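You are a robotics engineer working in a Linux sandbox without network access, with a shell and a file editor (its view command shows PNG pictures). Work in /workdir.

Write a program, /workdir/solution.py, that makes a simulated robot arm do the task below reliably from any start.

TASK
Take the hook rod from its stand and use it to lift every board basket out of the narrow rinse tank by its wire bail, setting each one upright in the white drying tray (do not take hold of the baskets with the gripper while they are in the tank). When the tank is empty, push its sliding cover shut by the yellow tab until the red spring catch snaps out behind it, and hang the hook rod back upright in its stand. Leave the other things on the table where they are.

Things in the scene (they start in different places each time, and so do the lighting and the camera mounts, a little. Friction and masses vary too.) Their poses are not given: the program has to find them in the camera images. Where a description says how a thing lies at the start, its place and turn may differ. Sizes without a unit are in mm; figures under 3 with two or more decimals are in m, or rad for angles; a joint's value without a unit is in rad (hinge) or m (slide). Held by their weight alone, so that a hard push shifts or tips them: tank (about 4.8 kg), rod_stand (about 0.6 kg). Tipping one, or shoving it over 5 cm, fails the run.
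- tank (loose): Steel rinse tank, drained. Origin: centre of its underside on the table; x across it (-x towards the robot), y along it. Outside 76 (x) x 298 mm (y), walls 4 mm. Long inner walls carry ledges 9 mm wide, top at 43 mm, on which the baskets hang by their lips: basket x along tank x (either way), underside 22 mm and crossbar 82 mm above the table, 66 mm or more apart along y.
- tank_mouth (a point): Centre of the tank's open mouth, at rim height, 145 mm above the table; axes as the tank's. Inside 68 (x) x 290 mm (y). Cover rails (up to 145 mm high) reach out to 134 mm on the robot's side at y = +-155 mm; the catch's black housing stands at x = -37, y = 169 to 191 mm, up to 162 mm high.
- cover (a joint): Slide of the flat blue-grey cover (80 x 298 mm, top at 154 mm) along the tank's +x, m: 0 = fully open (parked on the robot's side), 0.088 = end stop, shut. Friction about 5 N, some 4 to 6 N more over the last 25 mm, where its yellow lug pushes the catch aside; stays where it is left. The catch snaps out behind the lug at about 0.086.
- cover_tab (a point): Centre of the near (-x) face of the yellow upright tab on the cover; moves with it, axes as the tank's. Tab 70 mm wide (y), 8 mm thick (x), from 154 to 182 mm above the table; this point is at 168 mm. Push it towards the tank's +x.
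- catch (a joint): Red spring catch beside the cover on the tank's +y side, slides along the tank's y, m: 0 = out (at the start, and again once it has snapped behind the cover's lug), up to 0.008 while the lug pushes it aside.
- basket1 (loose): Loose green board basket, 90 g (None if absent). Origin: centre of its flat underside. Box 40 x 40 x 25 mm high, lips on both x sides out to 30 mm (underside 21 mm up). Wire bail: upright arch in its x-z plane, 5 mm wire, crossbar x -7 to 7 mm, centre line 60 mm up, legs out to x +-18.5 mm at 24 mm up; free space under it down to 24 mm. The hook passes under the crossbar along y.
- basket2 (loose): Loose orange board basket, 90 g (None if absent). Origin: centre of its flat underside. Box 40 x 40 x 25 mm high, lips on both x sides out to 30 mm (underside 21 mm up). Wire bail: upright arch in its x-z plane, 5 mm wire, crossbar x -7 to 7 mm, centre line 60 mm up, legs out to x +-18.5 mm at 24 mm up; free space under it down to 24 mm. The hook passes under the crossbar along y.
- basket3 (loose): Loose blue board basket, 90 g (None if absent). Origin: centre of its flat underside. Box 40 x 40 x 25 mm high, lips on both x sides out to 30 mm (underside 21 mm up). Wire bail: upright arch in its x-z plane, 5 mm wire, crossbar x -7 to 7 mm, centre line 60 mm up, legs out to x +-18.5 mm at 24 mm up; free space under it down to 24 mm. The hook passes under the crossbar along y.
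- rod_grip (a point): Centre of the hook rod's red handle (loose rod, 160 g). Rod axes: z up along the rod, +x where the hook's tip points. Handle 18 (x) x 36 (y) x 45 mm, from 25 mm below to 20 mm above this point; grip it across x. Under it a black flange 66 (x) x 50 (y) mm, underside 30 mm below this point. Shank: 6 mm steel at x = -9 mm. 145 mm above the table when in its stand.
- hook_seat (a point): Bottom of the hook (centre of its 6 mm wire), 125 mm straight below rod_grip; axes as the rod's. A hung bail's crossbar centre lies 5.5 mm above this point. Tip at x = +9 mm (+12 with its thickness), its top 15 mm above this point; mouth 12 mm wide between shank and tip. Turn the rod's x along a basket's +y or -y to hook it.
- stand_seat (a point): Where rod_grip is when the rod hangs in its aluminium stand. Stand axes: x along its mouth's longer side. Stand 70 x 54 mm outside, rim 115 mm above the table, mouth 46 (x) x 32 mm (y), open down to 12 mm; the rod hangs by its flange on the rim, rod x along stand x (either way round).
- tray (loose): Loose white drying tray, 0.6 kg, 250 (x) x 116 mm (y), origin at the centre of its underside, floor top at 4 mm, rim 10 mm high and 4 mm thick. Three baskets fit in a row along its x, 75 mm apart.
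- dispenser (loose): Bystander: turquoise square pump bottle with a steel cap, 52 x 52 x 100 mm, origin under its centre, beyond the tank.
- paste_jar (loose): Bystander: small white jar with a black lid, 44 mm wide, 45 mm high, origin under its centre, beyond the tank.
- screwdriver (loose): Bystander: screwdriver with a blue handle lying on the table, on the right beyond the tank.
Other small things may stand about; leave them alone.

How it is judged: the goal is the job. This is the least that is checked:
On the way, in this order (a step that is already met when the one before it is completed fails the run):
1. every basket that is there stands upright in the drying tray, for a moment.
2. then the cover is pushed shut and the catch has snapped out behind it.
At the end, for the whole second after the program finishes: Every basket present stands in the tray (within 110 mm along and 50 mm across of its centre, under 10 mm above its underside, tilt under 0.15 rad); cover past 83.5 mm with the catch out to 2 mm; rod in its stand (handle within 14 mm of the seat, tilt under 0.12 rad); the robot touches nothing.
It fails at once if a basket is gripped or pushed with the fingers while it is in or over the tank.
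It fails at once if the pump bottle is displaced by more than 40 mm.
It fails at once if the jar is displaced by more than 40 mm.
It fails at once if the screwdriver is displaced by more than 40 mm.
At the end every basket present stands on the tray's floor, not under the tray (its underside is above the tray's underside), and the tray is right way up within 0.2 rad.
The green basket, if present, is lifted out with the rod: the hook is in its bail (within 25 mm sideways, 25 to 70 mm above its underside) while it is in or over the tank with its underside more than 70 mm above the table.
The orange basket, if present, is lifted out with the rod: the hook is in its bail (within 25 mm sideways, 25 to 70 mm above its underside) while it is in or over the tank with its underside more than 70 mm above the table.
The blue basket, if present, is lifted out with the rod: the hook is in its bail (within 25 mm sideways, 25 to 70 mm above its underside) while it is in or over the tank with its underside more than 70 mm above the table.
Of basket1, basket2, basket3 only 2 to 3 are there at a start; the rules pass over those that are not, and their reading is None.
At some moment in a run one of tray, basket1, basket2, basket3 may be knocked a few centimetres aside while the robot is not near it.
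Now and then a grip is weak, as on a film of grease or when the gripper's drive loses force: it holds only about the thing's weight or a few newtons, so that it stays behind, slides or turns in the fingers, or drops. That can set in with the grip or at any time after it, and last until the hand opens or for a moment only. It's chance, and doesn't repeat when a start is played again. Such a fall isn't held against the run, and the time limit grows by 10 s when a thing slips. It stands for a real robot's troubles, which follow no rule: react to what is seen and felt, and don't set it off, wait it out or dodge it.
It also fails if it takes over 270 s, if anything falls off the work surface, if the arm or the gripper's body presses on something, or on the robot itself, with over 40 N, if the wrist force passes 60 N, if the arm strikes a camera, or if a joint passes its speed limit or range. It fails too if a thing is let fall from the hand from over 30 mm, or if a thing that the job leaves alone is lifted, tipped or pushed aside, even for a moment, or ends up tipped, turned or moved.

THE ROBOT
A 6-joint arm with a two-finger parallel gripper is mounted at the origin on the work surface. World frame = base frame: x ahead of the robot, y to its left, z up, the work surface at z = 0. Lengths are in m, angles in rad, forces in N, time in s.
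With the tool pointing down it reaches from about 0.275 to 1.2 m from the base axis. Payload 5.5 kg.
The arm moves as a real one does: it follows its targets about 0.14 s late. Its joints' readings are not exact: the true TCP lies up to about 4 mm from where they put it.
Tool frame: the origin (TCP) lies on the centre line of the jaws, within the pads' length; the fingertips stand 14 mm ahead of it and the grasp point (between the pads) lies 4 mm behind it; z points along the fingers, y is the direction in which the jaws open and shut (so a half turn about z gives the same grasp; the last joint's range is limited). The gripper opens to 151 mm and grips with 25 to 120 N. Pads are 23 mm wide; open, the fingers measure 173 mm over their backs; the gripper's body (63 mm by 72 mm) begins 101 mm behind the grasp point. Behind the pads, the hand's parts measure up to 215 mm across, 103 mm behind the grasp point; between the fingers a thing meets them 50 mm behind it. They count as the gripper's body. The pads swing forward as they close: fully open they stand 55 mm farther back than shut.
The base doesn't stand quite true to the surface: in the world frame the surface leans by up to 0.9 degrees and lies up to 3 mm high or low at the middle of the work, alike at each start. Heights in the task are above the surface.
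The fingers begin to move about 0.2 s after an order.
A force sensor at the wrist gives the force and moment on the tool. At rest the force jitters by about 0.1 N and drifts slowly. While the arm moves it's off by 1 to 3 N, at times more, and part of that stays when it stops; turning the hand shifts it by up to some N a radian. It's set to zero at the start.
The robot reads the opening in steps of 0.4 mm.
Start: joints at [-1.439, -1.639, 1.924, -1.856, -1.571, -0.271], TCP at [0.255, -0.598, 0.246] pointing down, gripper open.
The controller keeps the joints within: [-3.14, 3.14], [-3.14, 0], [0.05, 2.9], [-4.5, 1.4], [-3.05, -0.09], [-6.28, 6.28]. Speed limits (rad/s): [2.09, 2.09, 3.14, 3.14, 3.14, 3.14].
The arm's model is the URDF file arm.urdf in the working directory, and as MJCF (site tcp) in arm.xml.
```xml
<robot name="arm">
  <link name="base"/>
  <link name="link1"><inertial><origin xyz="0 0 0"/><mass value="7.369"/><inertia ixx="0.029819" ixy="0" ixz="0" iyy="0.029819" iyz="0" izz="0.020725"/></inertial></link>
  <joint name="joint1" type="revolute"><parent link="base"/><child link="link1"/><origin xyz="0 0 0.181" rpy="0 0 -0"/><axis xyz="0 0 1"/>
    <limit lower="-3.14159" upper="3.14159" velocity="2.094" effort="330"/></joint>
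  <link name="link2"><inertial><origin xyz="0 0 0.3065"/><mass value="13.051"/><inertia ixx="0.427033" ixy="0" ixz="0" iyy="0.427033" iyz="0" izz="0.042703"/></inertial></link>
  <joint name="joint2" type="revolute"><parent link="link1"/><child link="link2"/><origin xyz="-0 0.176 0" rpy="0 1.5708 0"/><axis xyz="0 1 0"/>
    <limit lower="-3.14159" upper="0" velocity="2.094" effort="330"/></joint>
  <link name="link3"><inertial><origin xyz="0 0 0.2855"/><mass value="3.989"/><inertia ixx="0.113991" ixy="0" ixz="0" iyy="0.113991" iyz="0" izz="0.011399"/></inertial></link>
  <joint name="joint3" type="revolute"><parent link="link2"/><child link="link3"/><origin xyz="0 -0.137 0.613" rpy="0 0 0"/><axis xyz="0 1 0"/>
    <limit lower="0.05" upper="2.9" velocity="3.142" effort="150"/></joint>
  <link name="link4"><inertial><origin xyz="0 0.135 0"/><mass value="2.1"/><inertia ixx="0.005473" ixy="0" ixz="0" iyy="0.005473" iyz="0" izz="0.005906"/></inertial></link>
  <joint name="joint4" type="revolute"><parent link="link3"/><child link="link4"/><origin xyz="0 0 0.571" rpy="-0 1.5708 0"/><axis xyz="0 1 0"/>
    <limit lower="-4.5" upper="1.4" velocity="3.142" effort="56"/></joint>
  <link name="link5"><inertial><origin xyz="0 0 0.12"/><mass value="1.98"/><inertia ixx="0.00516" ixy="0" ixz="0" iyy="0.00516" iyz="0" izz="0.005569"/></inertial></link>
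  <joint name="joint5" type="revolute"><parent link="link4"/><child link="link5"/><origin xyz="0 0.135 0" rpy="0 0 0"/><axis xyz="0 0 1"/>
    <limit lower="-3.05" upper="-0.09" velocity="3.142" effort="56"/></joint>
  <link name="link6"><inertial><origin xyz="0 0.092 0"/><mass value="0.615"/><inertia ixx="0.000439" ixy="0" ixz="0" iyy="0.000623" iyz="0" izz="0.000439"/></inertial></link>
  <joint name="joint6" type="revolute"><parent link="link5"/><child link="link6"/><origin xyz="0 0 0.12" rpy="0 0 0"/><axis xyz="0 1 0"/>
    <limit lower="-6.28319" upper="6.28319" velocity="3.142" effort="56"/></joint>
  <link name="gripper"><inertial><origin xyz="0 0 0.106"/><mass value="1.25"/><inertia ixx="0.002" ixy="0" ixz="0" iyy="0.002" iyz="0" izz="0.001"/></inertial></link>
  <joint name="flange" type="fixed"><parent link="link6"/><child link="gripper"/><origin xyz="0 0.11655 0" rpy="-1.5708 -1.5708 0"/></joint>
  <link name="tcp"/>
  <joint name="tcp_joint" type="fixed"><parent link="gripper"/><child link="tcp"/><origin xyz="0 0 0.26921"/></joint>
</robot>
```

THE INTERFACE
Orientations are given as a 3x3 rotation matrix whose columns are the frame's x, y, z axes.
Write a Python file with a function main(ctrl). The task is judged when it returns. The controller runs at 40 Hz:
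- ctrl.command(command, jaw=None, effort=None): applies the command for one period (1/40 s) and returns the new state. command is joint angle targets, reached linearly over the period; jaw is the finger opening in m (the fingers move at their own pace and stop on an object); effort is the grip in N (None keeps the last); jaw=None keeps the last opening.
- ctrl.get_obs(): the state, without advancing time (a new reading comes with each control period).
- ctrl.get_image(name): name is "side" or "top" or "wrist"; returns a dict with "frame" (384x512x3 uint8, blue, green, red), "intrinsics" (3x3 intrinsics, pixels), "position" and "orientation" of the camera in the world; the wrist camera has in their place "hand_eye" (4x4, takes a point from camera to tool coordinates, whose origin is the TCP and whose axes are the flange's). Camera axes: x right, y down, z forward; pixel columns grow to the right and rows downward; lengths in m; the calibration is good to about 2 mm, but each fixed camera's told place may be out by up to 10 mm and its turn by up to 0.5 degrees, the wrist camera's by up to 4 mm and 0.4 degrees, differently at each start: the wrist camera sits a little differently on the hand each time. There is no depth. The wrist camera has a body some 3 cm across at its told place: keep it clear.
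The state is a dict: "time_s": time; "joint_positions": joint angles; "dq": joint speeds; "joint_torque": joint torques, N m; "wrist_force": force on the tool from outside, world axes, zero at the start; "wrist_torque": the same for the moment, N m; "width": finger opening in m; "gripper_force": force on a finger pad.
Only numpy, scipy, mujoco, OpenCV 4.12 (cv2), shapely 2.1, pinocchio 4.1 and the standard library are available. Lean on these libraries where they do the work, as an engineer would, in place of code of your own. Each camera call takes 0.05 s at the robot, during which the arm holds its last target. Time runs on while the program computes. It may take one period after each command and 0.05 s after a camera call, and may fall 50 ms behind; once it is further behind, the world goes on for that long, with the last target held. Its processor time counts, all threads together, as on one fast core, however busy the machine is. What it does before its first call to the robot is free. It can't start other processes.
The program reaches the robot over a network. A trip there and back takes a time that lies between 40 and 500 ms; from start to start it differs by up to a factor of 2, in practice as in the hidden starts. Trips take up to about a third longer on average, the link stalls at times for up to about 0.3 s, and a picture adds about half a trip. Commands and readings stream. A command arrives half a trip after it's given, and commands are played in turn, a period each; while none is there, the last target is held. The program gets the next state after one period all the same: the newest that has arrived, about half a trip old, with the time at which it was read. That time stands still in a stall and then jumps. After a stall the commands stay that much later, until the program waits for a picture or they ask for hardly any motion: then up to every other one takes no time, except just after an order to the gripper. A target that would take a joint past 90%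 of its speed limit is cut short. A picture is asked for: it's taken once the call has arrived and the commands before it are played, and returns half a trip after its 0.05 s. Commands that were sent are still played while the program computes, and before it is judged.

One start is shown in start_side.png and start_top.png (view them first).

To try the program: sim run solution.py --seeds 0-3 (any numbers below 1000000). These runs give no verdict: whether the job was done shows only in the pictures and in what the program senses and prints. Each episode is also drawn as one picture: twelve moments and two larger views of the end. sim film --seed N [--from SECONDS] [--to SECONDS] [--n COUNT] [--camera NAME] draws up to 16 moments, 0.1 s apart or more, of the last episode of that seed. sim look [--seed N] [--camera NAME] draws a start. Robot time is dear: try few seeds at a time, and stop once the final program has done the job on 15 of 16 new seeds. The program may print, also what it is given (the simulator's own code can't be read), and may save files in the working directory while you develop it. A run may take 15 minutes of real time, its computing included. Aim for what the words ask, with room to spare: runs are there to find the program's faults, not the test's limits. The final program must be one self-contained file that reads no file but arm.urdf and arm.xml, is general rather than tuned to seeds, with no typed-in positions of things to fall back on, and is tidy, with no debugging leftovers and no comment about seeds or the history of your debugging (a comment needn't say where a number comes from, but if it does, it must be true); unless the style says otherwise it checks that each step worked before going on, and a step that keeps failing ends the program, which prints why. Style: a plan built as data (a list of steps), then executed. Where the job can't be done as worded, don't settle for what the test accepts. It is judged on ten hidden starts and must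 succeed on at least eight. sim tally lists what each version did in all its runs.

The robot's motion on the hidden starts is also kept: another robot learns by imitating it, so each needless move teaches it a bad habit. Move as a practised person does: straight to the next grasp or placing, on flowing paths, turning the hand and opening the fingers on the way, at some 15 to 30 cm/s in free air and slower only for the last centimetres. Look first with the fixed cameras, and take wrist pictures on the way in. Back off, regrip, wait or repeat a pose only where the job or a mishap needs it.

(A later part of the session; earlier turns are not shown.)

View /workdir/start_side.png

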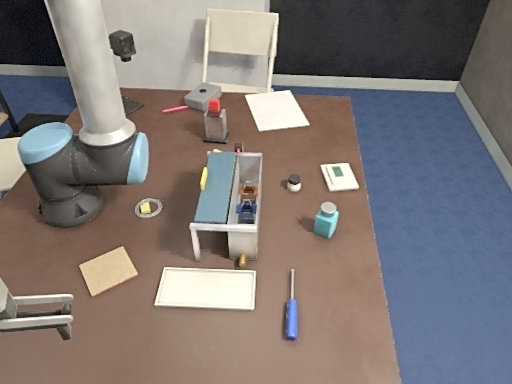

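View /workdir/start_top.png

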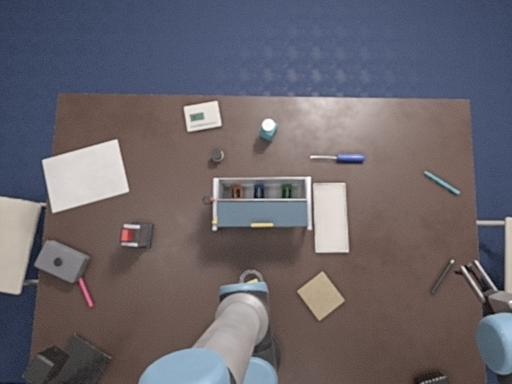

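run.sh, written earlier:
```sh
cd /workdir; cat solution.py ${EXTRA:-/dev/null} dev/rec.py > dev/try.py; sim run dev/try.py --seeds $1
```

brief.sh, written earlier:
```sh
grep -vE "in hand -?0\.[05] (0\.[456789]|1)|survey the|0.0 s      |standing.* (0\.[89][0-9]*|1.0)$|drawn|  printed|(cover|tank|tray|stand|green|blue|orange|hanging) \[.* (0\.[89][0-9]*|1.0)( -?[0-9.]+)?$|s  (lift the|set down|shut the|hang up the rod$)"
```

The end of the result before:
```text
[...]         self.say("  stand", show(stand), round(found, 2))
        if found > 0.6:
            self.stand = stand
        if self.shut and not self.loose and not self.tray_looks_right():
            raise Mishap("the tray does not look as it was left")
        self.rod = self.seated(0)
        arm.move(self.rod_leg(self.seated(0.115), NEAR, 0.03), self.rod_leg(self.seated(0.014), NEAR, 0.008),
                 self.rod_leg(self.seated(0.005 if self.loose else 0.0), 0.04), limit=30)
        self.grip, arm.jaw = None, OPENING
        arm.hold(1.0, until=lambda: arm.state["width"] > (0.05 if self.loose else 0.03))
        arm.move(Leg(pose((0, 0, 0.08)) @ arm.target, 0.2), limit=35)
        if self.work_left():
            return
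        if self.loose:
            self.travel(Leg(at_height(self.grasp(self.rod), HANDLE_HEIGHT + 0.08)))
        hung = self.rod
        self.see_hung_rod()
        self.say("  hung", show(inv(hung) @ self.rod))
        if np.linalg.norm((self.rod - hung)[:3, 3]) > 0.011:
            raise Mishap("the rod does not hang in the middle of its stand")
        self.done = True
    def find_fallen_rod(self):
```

```bash
cd /workdir && sed -n 1,520p solution.py
```

```bash
cd /workdir && sed -n 521,1100p solution.py
```

```bash
cd /workdir && cat dev/run.sh dev/rec.py dev/brief.sh dev/x3.py; sim tally
```

```text
"""Empty the rinse tank with the hook rod, shut its cover and hang the rod back.

The top camera gives the layout. Before each close approach a wrist picture fixes the target and
the rod in the hand, so that the camera's mounting error drops out. The job is a list of steps;
each step checks its own result, and after a mishap the list is made anew from what is then known.
"""
from collections import Counter, namedtuple
from contextlib import suppress
from itertools import islice, product

import cv2
import mujoco
import numpy as np
from scipy.optimize import minimize
from scipy.spatial import ConvexHull
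from scipy.spatial.transform import Rotation
from shapely import Polygon, box

cv2.setNumThreads(1)

MM = 1e-3
PERIOD = 1 / 40
FAST, CARRY, NEAR, SLOW = 0.28, 0.24, 0.16, 0.06  # m/s
TURN_RATE = 1.3        # rad/s
LIGHT_GRIP, FIRM_GRIP = 35.0, 90.0  # N; a lightly held rod gives way if it is jammed
OPENING = 0.056
EMPTY_WIDTH = 0.008
LEAN = np.radians(10)  # of the hand on the upright rod, so that the camera sees past the flange
TRIES = 3

HANDLE_HEIGHT = 0.145  # rod_grip above the table, with the rod in its stand
HOOK_DROP = 0.125      # hook_seat below rod_grip
HANG = 0.0545          # hook_seat above the underside of a hanging basket
PASS = 0.033           # hook_seat above a basket's underside while it passes under the crossbar
STANDOFF = 0.022       # hook_seat from the bail while it goes down or up beside it
LEDGE = 0.022          # basket underside above the table, in the tank
TRAY_FLOOR = 0.004
SLOT_PITCH = 0.076
CLEAR = 0.195          # a height above all that stands on the table
COVER_TRAVEL = 0.088
TAB_FACE = -0.127      # along the tank's x, with the cover open
TAB_TOP = 0.182
CATCH_X = -0.037
PRESS = (26.0, 37.0)   # N, least and most with which the flange bears down on the tab
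SLIP_PIXELS = 1.5
PRESENT = 5.0          # colour contrast from which a basket counts as being in the tank


class Mishap(Exception):
    """A step did not work."""


# ---------------------------------------------------------------------------- poses

def pose(xyz=(0, 0, 0), yaw=0.0, pitch=0.0):
    T = np.eye(4)
    T[:3, :3] = Rotation.from_euler("ZY", [yaw, pitch]).as_matrix()
    T[:3, 3] = xyz
    return T


def inv(T):
    return np.linalg.inv(T)


def apply(T, points):
    return np.asarray(points) @ T[:3, :3].T + T[:3, 3]


def yaw_of(T):
    return np.arctan2(T[1, 0], T[0, 0])


def turn_between(A, B):
    """World rotation vector that takes the axes of A to those of B."""
    return Rotation.from_matrix(B[:3, :3] @ A[:3, :3].T).as_rotvec()


def nudged(T, twist):
    """T moved by a shift and a rotation vector, both in its own axes."""
    step = np.eye(4)
    step[:3, :3], step[:3, 3] = cv2.Rodrigues(np.array(twist[3:], float))[0], twist[:3]
    return T @ step


def at_height(T, z):
    return pose((0, 0, z - T[2, 3])) @ T


def along_sight(T, eye, z):
    """T moved along the line from the eye through it, to the given height."""
    sight = T[:3, 3] - eye
    return pose(sight * (z - T[2, 3]) / sight[2]) @ T


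def pointing_down(tool):
    """The tool swung the shortest way until it points straight down."""
    swung = tool.copy()
    swung[:3, :3] = Rotation.align_vectors([0, 0, -1], tool[:3, 2])[0].as_matrix() @ tool[:3, :3]
    return swung


def facing(T, yaw):
    """T, or T after a half turn, whichever has its x nearer to the given heading."""
    return T if np.cos(yaw_of(T) - yaw) >= 0 else T @ pose(yaw=np.pi)


def footprint(T, x_range, y_range):
    corners = box(x_range[0], y_range[0], x_range[1], y_range[1]).exterior.coords
    return Polygon(apply(T, np.c_[np.array(corners), np.zeros(5)])[:, :2])


# ---------------------------------------------------------------------------- vision

# A tint is a set of blue, green, red weights along which a part stands out at its outline.
BRIGHT, DARK, EITHER = (0.33, 0.33, 0.33), (-0.33, -0.33, -0.33), (1, 1, 1)
RED, YELLOW, BLUE_GREY = (0, -1, 1), (-1, 0.5, 0.5), (1, 0, -1)
BASKET_TINTS = {"green": (-0.5, 1, -0.5), "orange": (-1, 0, 1), "blue": (1, -0.5, -0.5)}

# How much a pixel shows of a colour: the least of these weighted sums.
COLOURS = {
    "white": [(1, 0, 0), (0, 1, 0), (0, 0, 1)],
    "cover": [(1, 0, -1), (0, 2, -2)],
    "red": [(2, -3, 1), (-2, 1, 1)],
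    "green": [(-1, 1, 0), (0, 1, -1)],
    "orange": [(0, -1, 1), (-2, 2, 0)],
    "blue": [(1, -1, 0), (1, 0, -1)],
}


def sample(image, pixels):
    return cv2.remap(image, pixels.astype(np.float32), None, cv2.INTER_LINEAR, borderMode=cv2.BORDER_REPLICATE)


def amount(colour, pixels):
    return np.minimum.reduce([pixels @ np.float32(weights) for weights in COLOURS[colour]]).clip(0)


def tinted(change, tints):
    """Colour changes (point, sample, channel) measured along each point's tint."""
    drop = (change @ tints[:, :, None])[..., 0]
    either = np.all(tints == EITHER, axis=1)
    drop[either] = np.abs(change[either]).mean(axis=2)
    return drop


def twists(**spans):
    """All combinations of the named freedoms, each given as (first, last, step)."""
    axes = [np.arange(spans[k][0], spans[k][1] + 1e-9, spans[k][2]) if k in spans else [0.0]
            for k in ("x", "y", "z", "roll", "pitch", "yaw")]
    return np.stack(np.meshgrid(*axes), axis=-1).reshape(-1, 6)


class Shape:
    """Boxes (x range, y range, z range in mm, tint). A box without a tint only hides others.

    A box tinted EITHER is a piece of shiny wire: only its long edges count."""

    def __init__(self, boxes, spacing=4.0):
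        spans = np.array([b[:3] for b in boxes], float) * MM
        self.low, self.high = spans.min(axis=2), spans.max(axis=2)
        self.tints = np.array([b[3] or (0, 0, 0) for b in boxes], np.float32)
        points, axes, owners = [np.zeros((0, 3))], [], []
        for i in np.flatnonzero(self.tints.any(axis=1)):
            wire = boxes[i][3] == EITHER
            for axis in [np.argmax(self.high[i] - self.low[i])] if wire else range(3):
                length = self.high[i, axis] - self.low[i, axis]
                n = int(length / (spacing * MM))
                along = self.low[i, axis] + length * (np.arange(n) + 0.5) / max(n, 1)
                a, b = (axis + 1) % 3, (axis + 2) % 3
                for u in set(spans[i, a]):
                    for v in set(spans[i, b]):
                        edge = np.empty((n, 3))
                        edge[:, axis], edge[:, a], edge[:, b] = along, u, v
                        points.append(edge)
                        axes += [axis] * n
                        owners += [i] * n
        self.points, self.tangents = np.vstack(points), np.eye(3)[axes]
        self.owners = np.array(owners, int)

    def cast(self, T, origin, rays):
        """Distance along each ray to each box; infinite for a miss."""
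        start = (origin - T[:3, 3]) @ T[:3, :3]
        inverse = 1 / (rays @ T[:3, :3] + 1e-12)
        near, far = 0.0, np.inf
        for k in range(3):
            a = inverse[:, k, None] * (self.low[:, k] - start[k])
            b = inverse[:, k, None] * (self.high[:, k] - start[k])
            near, far = np.maximum(near, np.minimum(a, b)), np.minimum(far, np.maximum(a, b))
        return np.where(near <= far + 1e-9, near, np.inf)

    def touches(self, T, points, margin):
        local = apply(inv(T), points)[:, None]
        return np.all((local > self.low - margin) & (local < self.high + margin), axis=2).any()


RIM = [((34, 38), (-149, 149), (145, 145), BRIGHT),  # the near rim may lie under the cover, and is left out
       ((-134, 38), (145, 161), (145, 145), BRIGHT), ((-134, 38), (-161, -145), (145, 145), BRIGHT)]


def cover_boxes(slide):
    near = (TAB_FACE + slide) / MM
    return [((near, near + 80), (-149, 149), (150, 154), BLUE_GREY), ((near, near + 8), (-35, 35), (154, 182), YELLOW)]


COVER = Shape(cover_boxes(0), spacing=6.0)
TANK_RIM = Shape(RIM, spacing=6.0)
TANK_WALLS = Shape([((34, 38), (-149, 149), (0, 145), None), ((-38, -34), (-149, 149), (0, 145), None),
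                    ((-38, 38), (145, 149), (0, 145), None), ((-38, 38), (-149, -145), (0, 145), None),
                    *[(*part[:3], None) for part in RIM + cover_boxes(0)]])
BASKETS = {name: Shape([((-20, 20), (-20, 20), (0, 25), tint), ((-30, 30), (-18, 18), (21, 24), tint)], spacing=2.5)
           for name, tint in BASKET_TINTS.items()}
# The handle's outline looks a little smaller than its stated size.
ROD_HEAD = [((-8.6, 8.6), (-17.3, 17.3), (-25, 18.7), RED), ((-32.8, 32.8), (-25, 25), (-30, -25), DARK)]
HANDLE = Shape(ROD_HEAD, spacing=2.5)
HOOK = [((-11.8, -6.2), (-2.8, 2.8), (-120, -34), EITHER), ((-4, 4), (-3.2, 3.2), (-125, -125), EITHER)]
ROD = Shape(ROD_HEAD + HOOK, spacing=1.9)
STAND = Shape([((-35, 35), (16, 27), (115, 115), BRIGHT), ((-35, 35), (-27, -16), (115, 115), BRIGHT),
               ((23, 35), (-27, 27), (115, 115), BRIGHT), ((-35, -23), (-27, 27), (115, 115), BRIGHT)], spacing=3.0)
STAND_BLOCK = Shape([((-35, 35), (-27, 27), (0, 115), None), ((-48, 48), (-40, 40), (0, 12), None)])
BASKET_BLOCK = Shape([((-30, 30), (-20, 20), (0, 25), None), ((-21, 21), (-3, 3), (25, 63), None)])
# The open hand, its camera and the wrist, in tool axes; the tint only serves to put points on their edges.
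HAND_BULK = Shape([((-12, 12), (-50, 50), (-30, 11), DARK), ((-22, 22), (-85, 85), (-105, -25), DARK),
                   ((-36, 36), (-50, 50), (-270, -105), DARK), ((75, 125), (-10, 40), (-240, -185), DARK),
                   ((-60, 60), (-60, 60), (-450, -270), DARK)], spacing=10.0)
TRAY = Shape([((-125, 125), (-58, 58), (10, 10), BRIGHT)], spacing=6.0)


def hand_shape(width):
    """The gripper as the wrist camera sees it, in tool axes."""
    w = width / MM / 2
    boxes = [((-32, 32), (-50, 50), (-270, -105), None)]
    for s in (1, -1):
        boxes += [((-12, 12), (s * (w + 2), s * (w + 16)), (-35, 15), None),
                  ((-20, 20), (s * (w + 6), s * (w + 46)), (-110, -22), None)]
    return Shape(boxes)


class View:
    """One picture, with the camera's pose and the (shape, pose) pairs that stand in its way."""

    def __init__(self, shot, camera, screens=()):
        self.image = shot["frame"].astype(np.float32)
        self.intrinsics = np.asarray(shot["intrinsics"])
        self.focal, self.centre = self.intrinsics[0, 0], self.intrinsics[:2, 2]
        self.camera, self.origin, self.axes = camera, camera[:3, 3], camera[:3, :3]
        self.screens = list(screens)

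    def project(self, points):
        local = (points - self.origin) @ self.axes
        return self.focal * local[..., :2] / local[..., 2:] + self.centre

    def rays(self, pixels):
        return np.c_[(pixels - self.centre) / self.focal, np.ones(len(pixels))] @ self.axes.T

    def shows(self, points, screens=()):
        """Which points lie inside the picture with nothing known in front of them."""
        pixels = self.project(points)
        seen = np.all((pixels > 2) & (pixels < np.array(self.image.shape[1::-1]) - 3), axis=1)
        for shape, T in [*self.screens, *screens]:
            seen &= shape.cast(T, self.origin, points - self.origin).min(axis=1) > 0.995
        return seen

    def colour_map(self, colour, plane, half, cell):
        """A colour's strength on a grid of cells in the x-y plane of a frame (rows along its y)."""
        n = np.ceil(np.asarray(half) / cell).astype(int)
        grid = np.array([[cell, 0, -n[0] * cell], [0, cell, -n[1] * cell], [0, 0, 0], [0, 0, 1]])
        homography = self.intrinsics @ (inv(self.camera) @ plane)[:3] @ grid
        flat = cv2.warpPerspective(self.image, homography, tuple(int(k) for k in 2 * n + 1),
                                   flags=cv2.INTER_LINEAR | cv2.WARP_INVERSE_MAP)
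        strength = amount(colour, flat)
        if colour == "green":  # the boards in the other baskets are green too
            others = cv2.blur(amount("orange", flat) + amount("blue", flat), (int(0.02 / cell) | 1,) * 2)
            strength[others > 12] = 0
        if colour in BASKETS:  # they may hang in deep shade
            strength *= np.clip(150 / (flat.max(axis=2) + 20), 0.7, 2)
        return strength

    def find(self, colour, size, height, around, reach, yaws, cell):
        """Places for a coloured rectangle near a guess, best first, as (pose, contrast).

        The rectangle lies at the given height in the frame that is looked for."""
        margin = min(0.02, 0.5 * min(size))
        radius = np.hypot(*size) / 2 + margin
        strength = self.colour_map(colour, around @ pose((0, 0, height)), np.add(reach, radius), cell)
        n = int(radius / cell)
        y, x = np.mgrid[-n:n + 1, -n:n + 1] * cell
        scores = []
        for yaw in yaws:
            outside = np.maximum(np.abs(x * np.cos(yaw) + y * np.sin(yaw)) - size[0] / 2,
                                 np.abs(y * np.cos(yaw) - x * np.sin(yaw)) - size[1] / 2)
            inner = np.clip(0.5 - outside / cell, 0, 1)
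            ring = (1 - inner) * (outside < margin)
            kernel = (inner / inner.sum() - ring / ring.sum()).astype(np.float32)
            scores.append(cv2.matchTemplate(strength, kernel, cv2.TM_CCORR))
        best, turn = np.max(scores, axis=0), np.argmax(scores, axis=0)
        while np.isfinite(best.max()):
            _, score, _, (column, row) = cv2.minMaxLoc(best)
            shift = (np.array([column, row]) - (np.array(best.shape[::-1]) - 1) / 2) * cell
            yield around @ pose((*shift, 0), yaws[turn[row, column]]), score
            cv2.circle(best, (column, row), int(min(size) / cell), -np.inf, -1)

    def outline(self, shape, T, screens=()):
        """Visible points where a tinted part ends: their indices and outward image normals."""
        points = apply(T, shape.points)
        pixels = self.project(points)
        along = self.project(points + MM * shape.tangents @ T[:3, :3].T) - pixels
        normals = along[:, ::-1] * [1, -1] / (np.linalg.norm(along, axis=1, keepdims=True) + 1e-9)
        own = shape.tints[shape.owners]
        depth = (points - self.origin) @ self.axes[:, 2]
        rows = np.arange(len(points))
        inside, clear = [], True
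        for side in (1, -1):
            hits = shape.cast(T, self.origin, self.rays(pixels + 0.3 * side * normals))
            first, distance = hits.argmin(axis=1), hits.min(axis=1)
            same = np.isfinite(distance) & np.all(shape.tints[first] == own, axis=1)
            inside.append(same)
            clear &= np.where(same, np.isfinite(hits[rows, shape.owners]), distance > depth - 3 * MM)
        index = np.flatnonzero((inside[0] != inside[1]) & clear)
        normals = np.where(inside[0][index, None], -normals[index], normals[index])
        seen = True
        for side in (1.5, -1.5):
            beside = self.rays(pixels[index] + side * normals) * depth[index, None] + self.origin
            seen &= self.shows(beside, screens)
        return index[seen], normals[seen]

    def search(self, shape, guess, twists, screens=(), gap=1.5, most=120):
        """Of the guess nudged by each twist, the pose whose outline stands out best."""
        index, normals = self.outline(shape, guess, screens)
        if len(index) < 8:
            return guess
        index, normals = index[::1 + len(index) // most], normals[::1 + len(index) // most]
        turns = Rotation.from_rotvec(twists[:, 3:]).as_matrix()
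        pixels = self.project(apply(guess, shape.points[index] @ turns.transpose(0, 2, 1) + twists[:, None, :3]))
        change = sample(self.image, pixels - gap * normals) - sample(self.image, pixels + gap * normals)
        drop = tinted(change.transpose(1, 0, 2), shape.tints[shape.owners[index]])
        return nudged(guess, twists[np.argmax(np.tanh(drop / 30).sum(axis=0))])

    def contrast(self, pixels, normals, tints, reach):
        """Drop in tint across an outline, at half-pixel offsets within reach of it."""
        offsets = np.arange(-reach - 1, reach + 1.25, 0.5)
        strip = sample(self.image, pixels[:, None] + offsets[:, None] * normals[:, None])
        shade = np.clip(130 / (strip.mean(axis=(1, 2)) + 10), 1, 2.5)[:, None]
        return offsets[2:-2], shade * tinted(strip[:, :-4] - strip[:, 4:], tints)

    def fit(self, shape, guess, sigma, reaches=(4, 2.5, 1.5), screens=()):
        """Pose of a shape from its outline, and the share of that outline which was found.

        sigma says how far the guess may be out in each of its six freedoms."""
        T, moved, sigma = guess, np.zeros(6), np.asarray(sigma, float) + 1e-7
        for reach in reaches:
            index, normals = self.outline(shape, T, screens)
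            if len(index) < 8:
                return guess, 0.0
            points = shape.points[index]
            pixels = self.project(apply(T, points))
            offsets, drop = self.contrast(pixels, normals, shape.tints[shape.owners[index]], reach)
            peak = np.argmax(drop * np.exp(-0.3 * (offsets / reach) ** 2), axis=1).clip(1, len(offsets) - 2)
            a, b, c = (drop[np.arange(len(index)), peak + k] for k in (-1, 0, 1))
            error = offsets[peak] + 0.25 * np.clip((a - c) / np.minimum(a - 2 * b + c, -1e-3), -1.5, 1.5)
            strength = np.clip((b - 5) / 15, 0, 1)
            J = np.column_stack([np.sum((self.project(apply(nudged(T, 1e-5 * e), points)) - pixels) * normals, axis=1)
                                 for e in np.eye(6)]) / 1e-5
            step = np.zeros(6)
            for scale in (1.0, 0.6, 0.4, 0.3, 0.3):
                weight = strength / (1 + ((error - J @ step) / (scale * reach)) ** 2)
                step = np.linalg.solve(J.T * weight @ J + np.diag(sigma ** -2),
                                       J.T * weight @ error - moved / sigma ** 2)
            T, moved = nudged(T, step), moved + step
        return T, float(np.mean((strength > 0.2) & (np.abs(error - J @ step) < 1.0)))


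def find_red(views, points):
    """Of the given points, the one that looks reddest in the two pictures that show it best."""
    votes = []
    for view in views:
        red = cv2.blur(np.float32(amount("red", view.image) > 25), (9, 9))
        column, row = np.round(view.project(points)).astype(int).T
        seen = view.shows(points)
        votes.append(seen * red[row * seen, column * seen])
    score = np.sort(votes, axis=0)[-2:].prod(axis=0)
    return points[score >= 0.9 * score.max()].mean(axis=0), score.max()


def resting_poses():
    """The ways the rod can lie on the plane z = 0: on one side of its flange, and on its handle or hook."""
    corners = [corner for span in np.stack([ROD.low, ROD.high], axis=2) for corner in product(*span)]
    for face in np.unique(ConvexHull([*corners, (0.012, 0, -0.112)]).equations.round(3), axis=0):
        if np.abs(face[:2]).min() < 0.05 and abs(face[2]) < 0.6:
            T = pose((0, 0, -face[3]))
            T[:3, :3] = Rotation.align_vectors([0, 0, -1], face[:3])[0].as_matrix()
            yield T


def match_rod(views, centre, floor):
    """Likely poses of a lying rod: its handle on red pixels, its flange and shank on grey ones."""
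    shank = np.array([[-0.009, 0, z] for z in np.linspace(-0.06, -0.12, 10)])
    evidence = []
    for view in views:
        value = view.image.max(axis=2)
        red = np.tanh((amount("red", view.image) / (value + 20) - 0.15) / 0.08)
        grey = np.tanh((0.14 - np.ptp(view.image, axis=2) / (value + 10)) / 0.06)
        worth = np.dstack([red, 0.6 * np.minimum(grey, np.tanh((160 - value) / 30)), cv2.GaussianBlur(grey, None, 2)])
        span = np.linspace(-1, 1, 31) * 0.06 * view.focal / np.linalg.norm(centre - view.origin)
        pixels = view.project(centre) + np.dstack(np.meshgrid(span, span))
        rays = view.rays(pixels.reshape(-1, 2))
        seen = view.shows(view.origin + rays * ((centre - view.origin) @ view.axes[:, 2]))
        evidence.append((view, rays[seen], sample(worth, pixels).reshape(-1, 3)[seen], worth))

    def posed(x, rest):
        middle = along_sight(pose(centre), views[0].origin, floor + rest[2, 3])
        return pose((*middle[:2, 3] + 0.02 * x[:2], floor), x[2]) @ rest

    def cost(x, rest):
        T, total = posed(x, rest), 0.0
        for view, rays, on_ray, worth in evidence:
            hits = HANDLE.cast(T, view.origin, rays)
            rows = np.flatnonzero(np.isfinite(hits.min(axis=1)))
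            total -= on_ray[rows, hits[rows].argmin(axis=1)].sum()
            total -= sample(worth, view.project(apply(T, shank))[None])[0, :, 2].sum()
        return total

    results = []
    for rest in resting_poses():
        x = min((np.array([0, 0, yaw]) for yaw in np.arange(24) * np.pi / 12), key=lambda x: cost(x, rest))
        best = minimize(cost, x, rest, "Nelder-Mead", options={"initial_simplex": x + 0.3 * np.eye(4, 3), "maxfev": 70})
        results.append((best.fun, posed(best.x, rest)))
    return [T for _, T in sorted(results, key=lambda result: result[0])[:4]]


# ---------------------------------------------------------------------------- motion

Leg = namedtuple("Leg", "tool speed blend", defaults=(FAST, 0.0))
Leg.__doc__ = "A straight move to a tool pose. The next leg sets in when `blend` metres of it are left."


class Arm:
    """Streams blended straight-line moves, and watches the hand and the wrist force meanwhile."""

    def __init__(self, ctrl):
        self.model = mujoco.MjModel.from_xml_path("arm.xml")
        self.data = mujoco.MjData(self.model)
        self.ctrl = ctrl
        self.state = ctrl.get_obs()
        self.joints = np.array(self.state["joint_positions"])
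        self.target = self.forward(self.joints)
        self.jaw, self.effort = None, LIGHT_GRIP
        self.guard_grip = False

    def forward(self, joints):
        self.data.qpos[:] = joints
        mujoco.mj_kinematics(self.model, self.data)
        T = np.eye(4)
        T[:3, :3], T[:3, 3] = self.data.site("tcp").xmat.reshape(3, 3), self.data.site("tcp").xpos
        return T

    def inverse(self, T, joints):
        J = np.zeros((6, 6))
        for _ in range(2):
            now = self.forward(joints)
            mujoco.mj_comPos(self.model, self.data)
            mujoco.mj_jacSite(self.model, self.data, J[:3], J[3:], self.model.site("tcp").id)
            error = np.r_[T[:3, 3] - now[:3, 3], turn_between(now, T)]
            joints = joints + np.linalg.solve(J.T @ J + 1e-6 * np.eye(6), J.T @ error)
        return joints

    @property
    def tool(self):
        return self.forward(self.state["joint_positions"])

    @property
    def empty(self):
        return self.state["width"] < EMPTY_WIDTH

    @property
    def weak(self):
        return self.state["gripper_force"] < 0.6 * LIGHT_GRIP

    def tick(self):
        self.state = self.ctrl.command(self.joints, jaw=self.jaw, effort=self.effort)

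    def hold(self, seconds, until=lambda: False):
        for _ in range(round(seconds / PERIOD)):
            self.tick()
            if until():
                break

    def path(self, legs):
        """Tool poses, one per period: the sum of the legs' overlapping, smoothed motions."""
        parts, start, previous, wrist = [], 0, self.target, self.joints[5]
        for leg in legs:
            shift, turn = leg.tool[:3, 3] - previous[:3, 3], turn_between(previous, leg.tool)
            if abs(wrist - turn[2]) > 4.5 and abs(turn[2]) > 1:  # unwind the last joint
                turn *= 1 - 2 * np.pi / np.linalg.norm(turn)
            wrist -= turn[2]
            length = np.linalg.norm(shift)
            ramp = np.clip(leg.speed / 0.53, 0.1, 0.45)  # the longest is one swing of a hanging basket
            cruise = max(length / leg.speed, np.linalg.norm(turn) / TURN_RATE, min(ramp, 5 * np.sqrt(length) * ramp))
            pace = np.ones(1)
            for seconds in (cruise, min(ramp, cruise), 0.1):
                pace = np.convolve(pace, np.ones(max(1, round(seconds / PERIOD))))
            progress = np.cumsum(pace) / pace.sum()
            parts.append((start, progress, shift, turn))
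            start += int(np.argmax((1 - progress) * length <= leg.blend + 1e-9)) + 1
            previous = leg.tool
        ticks = np.arange(max(first + len(progress) for first, progress, _, _ in parts))
        position, rotation = self.target[:3, 3], Rotation.from_matrix(self.target[:3, :3])
        for first, progress, shift, turn in parts:
            share = np.interp(ticks, first + np.arange(len(progress)), progress, left=0)[:, None]
            position, rotation = position + share * shift, Rotation.from_rotvec(share * turn) * rotation
        poses = np.tile(np.eye(4), (len(ticks), 1, 1))
        poses[:, :3, :3], poses[:, :3, 3] = rotation.as_matrix(), position
        return poses

    def can_follow(self, *legs):
        """Whether the legs keep every joint well within its range and its speed."""
        joints, (low, high) = self.joints, self.model.jnt_range.T
        for T in self.path(legs):
            joints, before = self.inverse(T, joints), joints
            if np.abs(joints - before).max() > 1.8 * PERIOD or np.any((joints < low + 0.1) | (joints > high - 0.1)):
```

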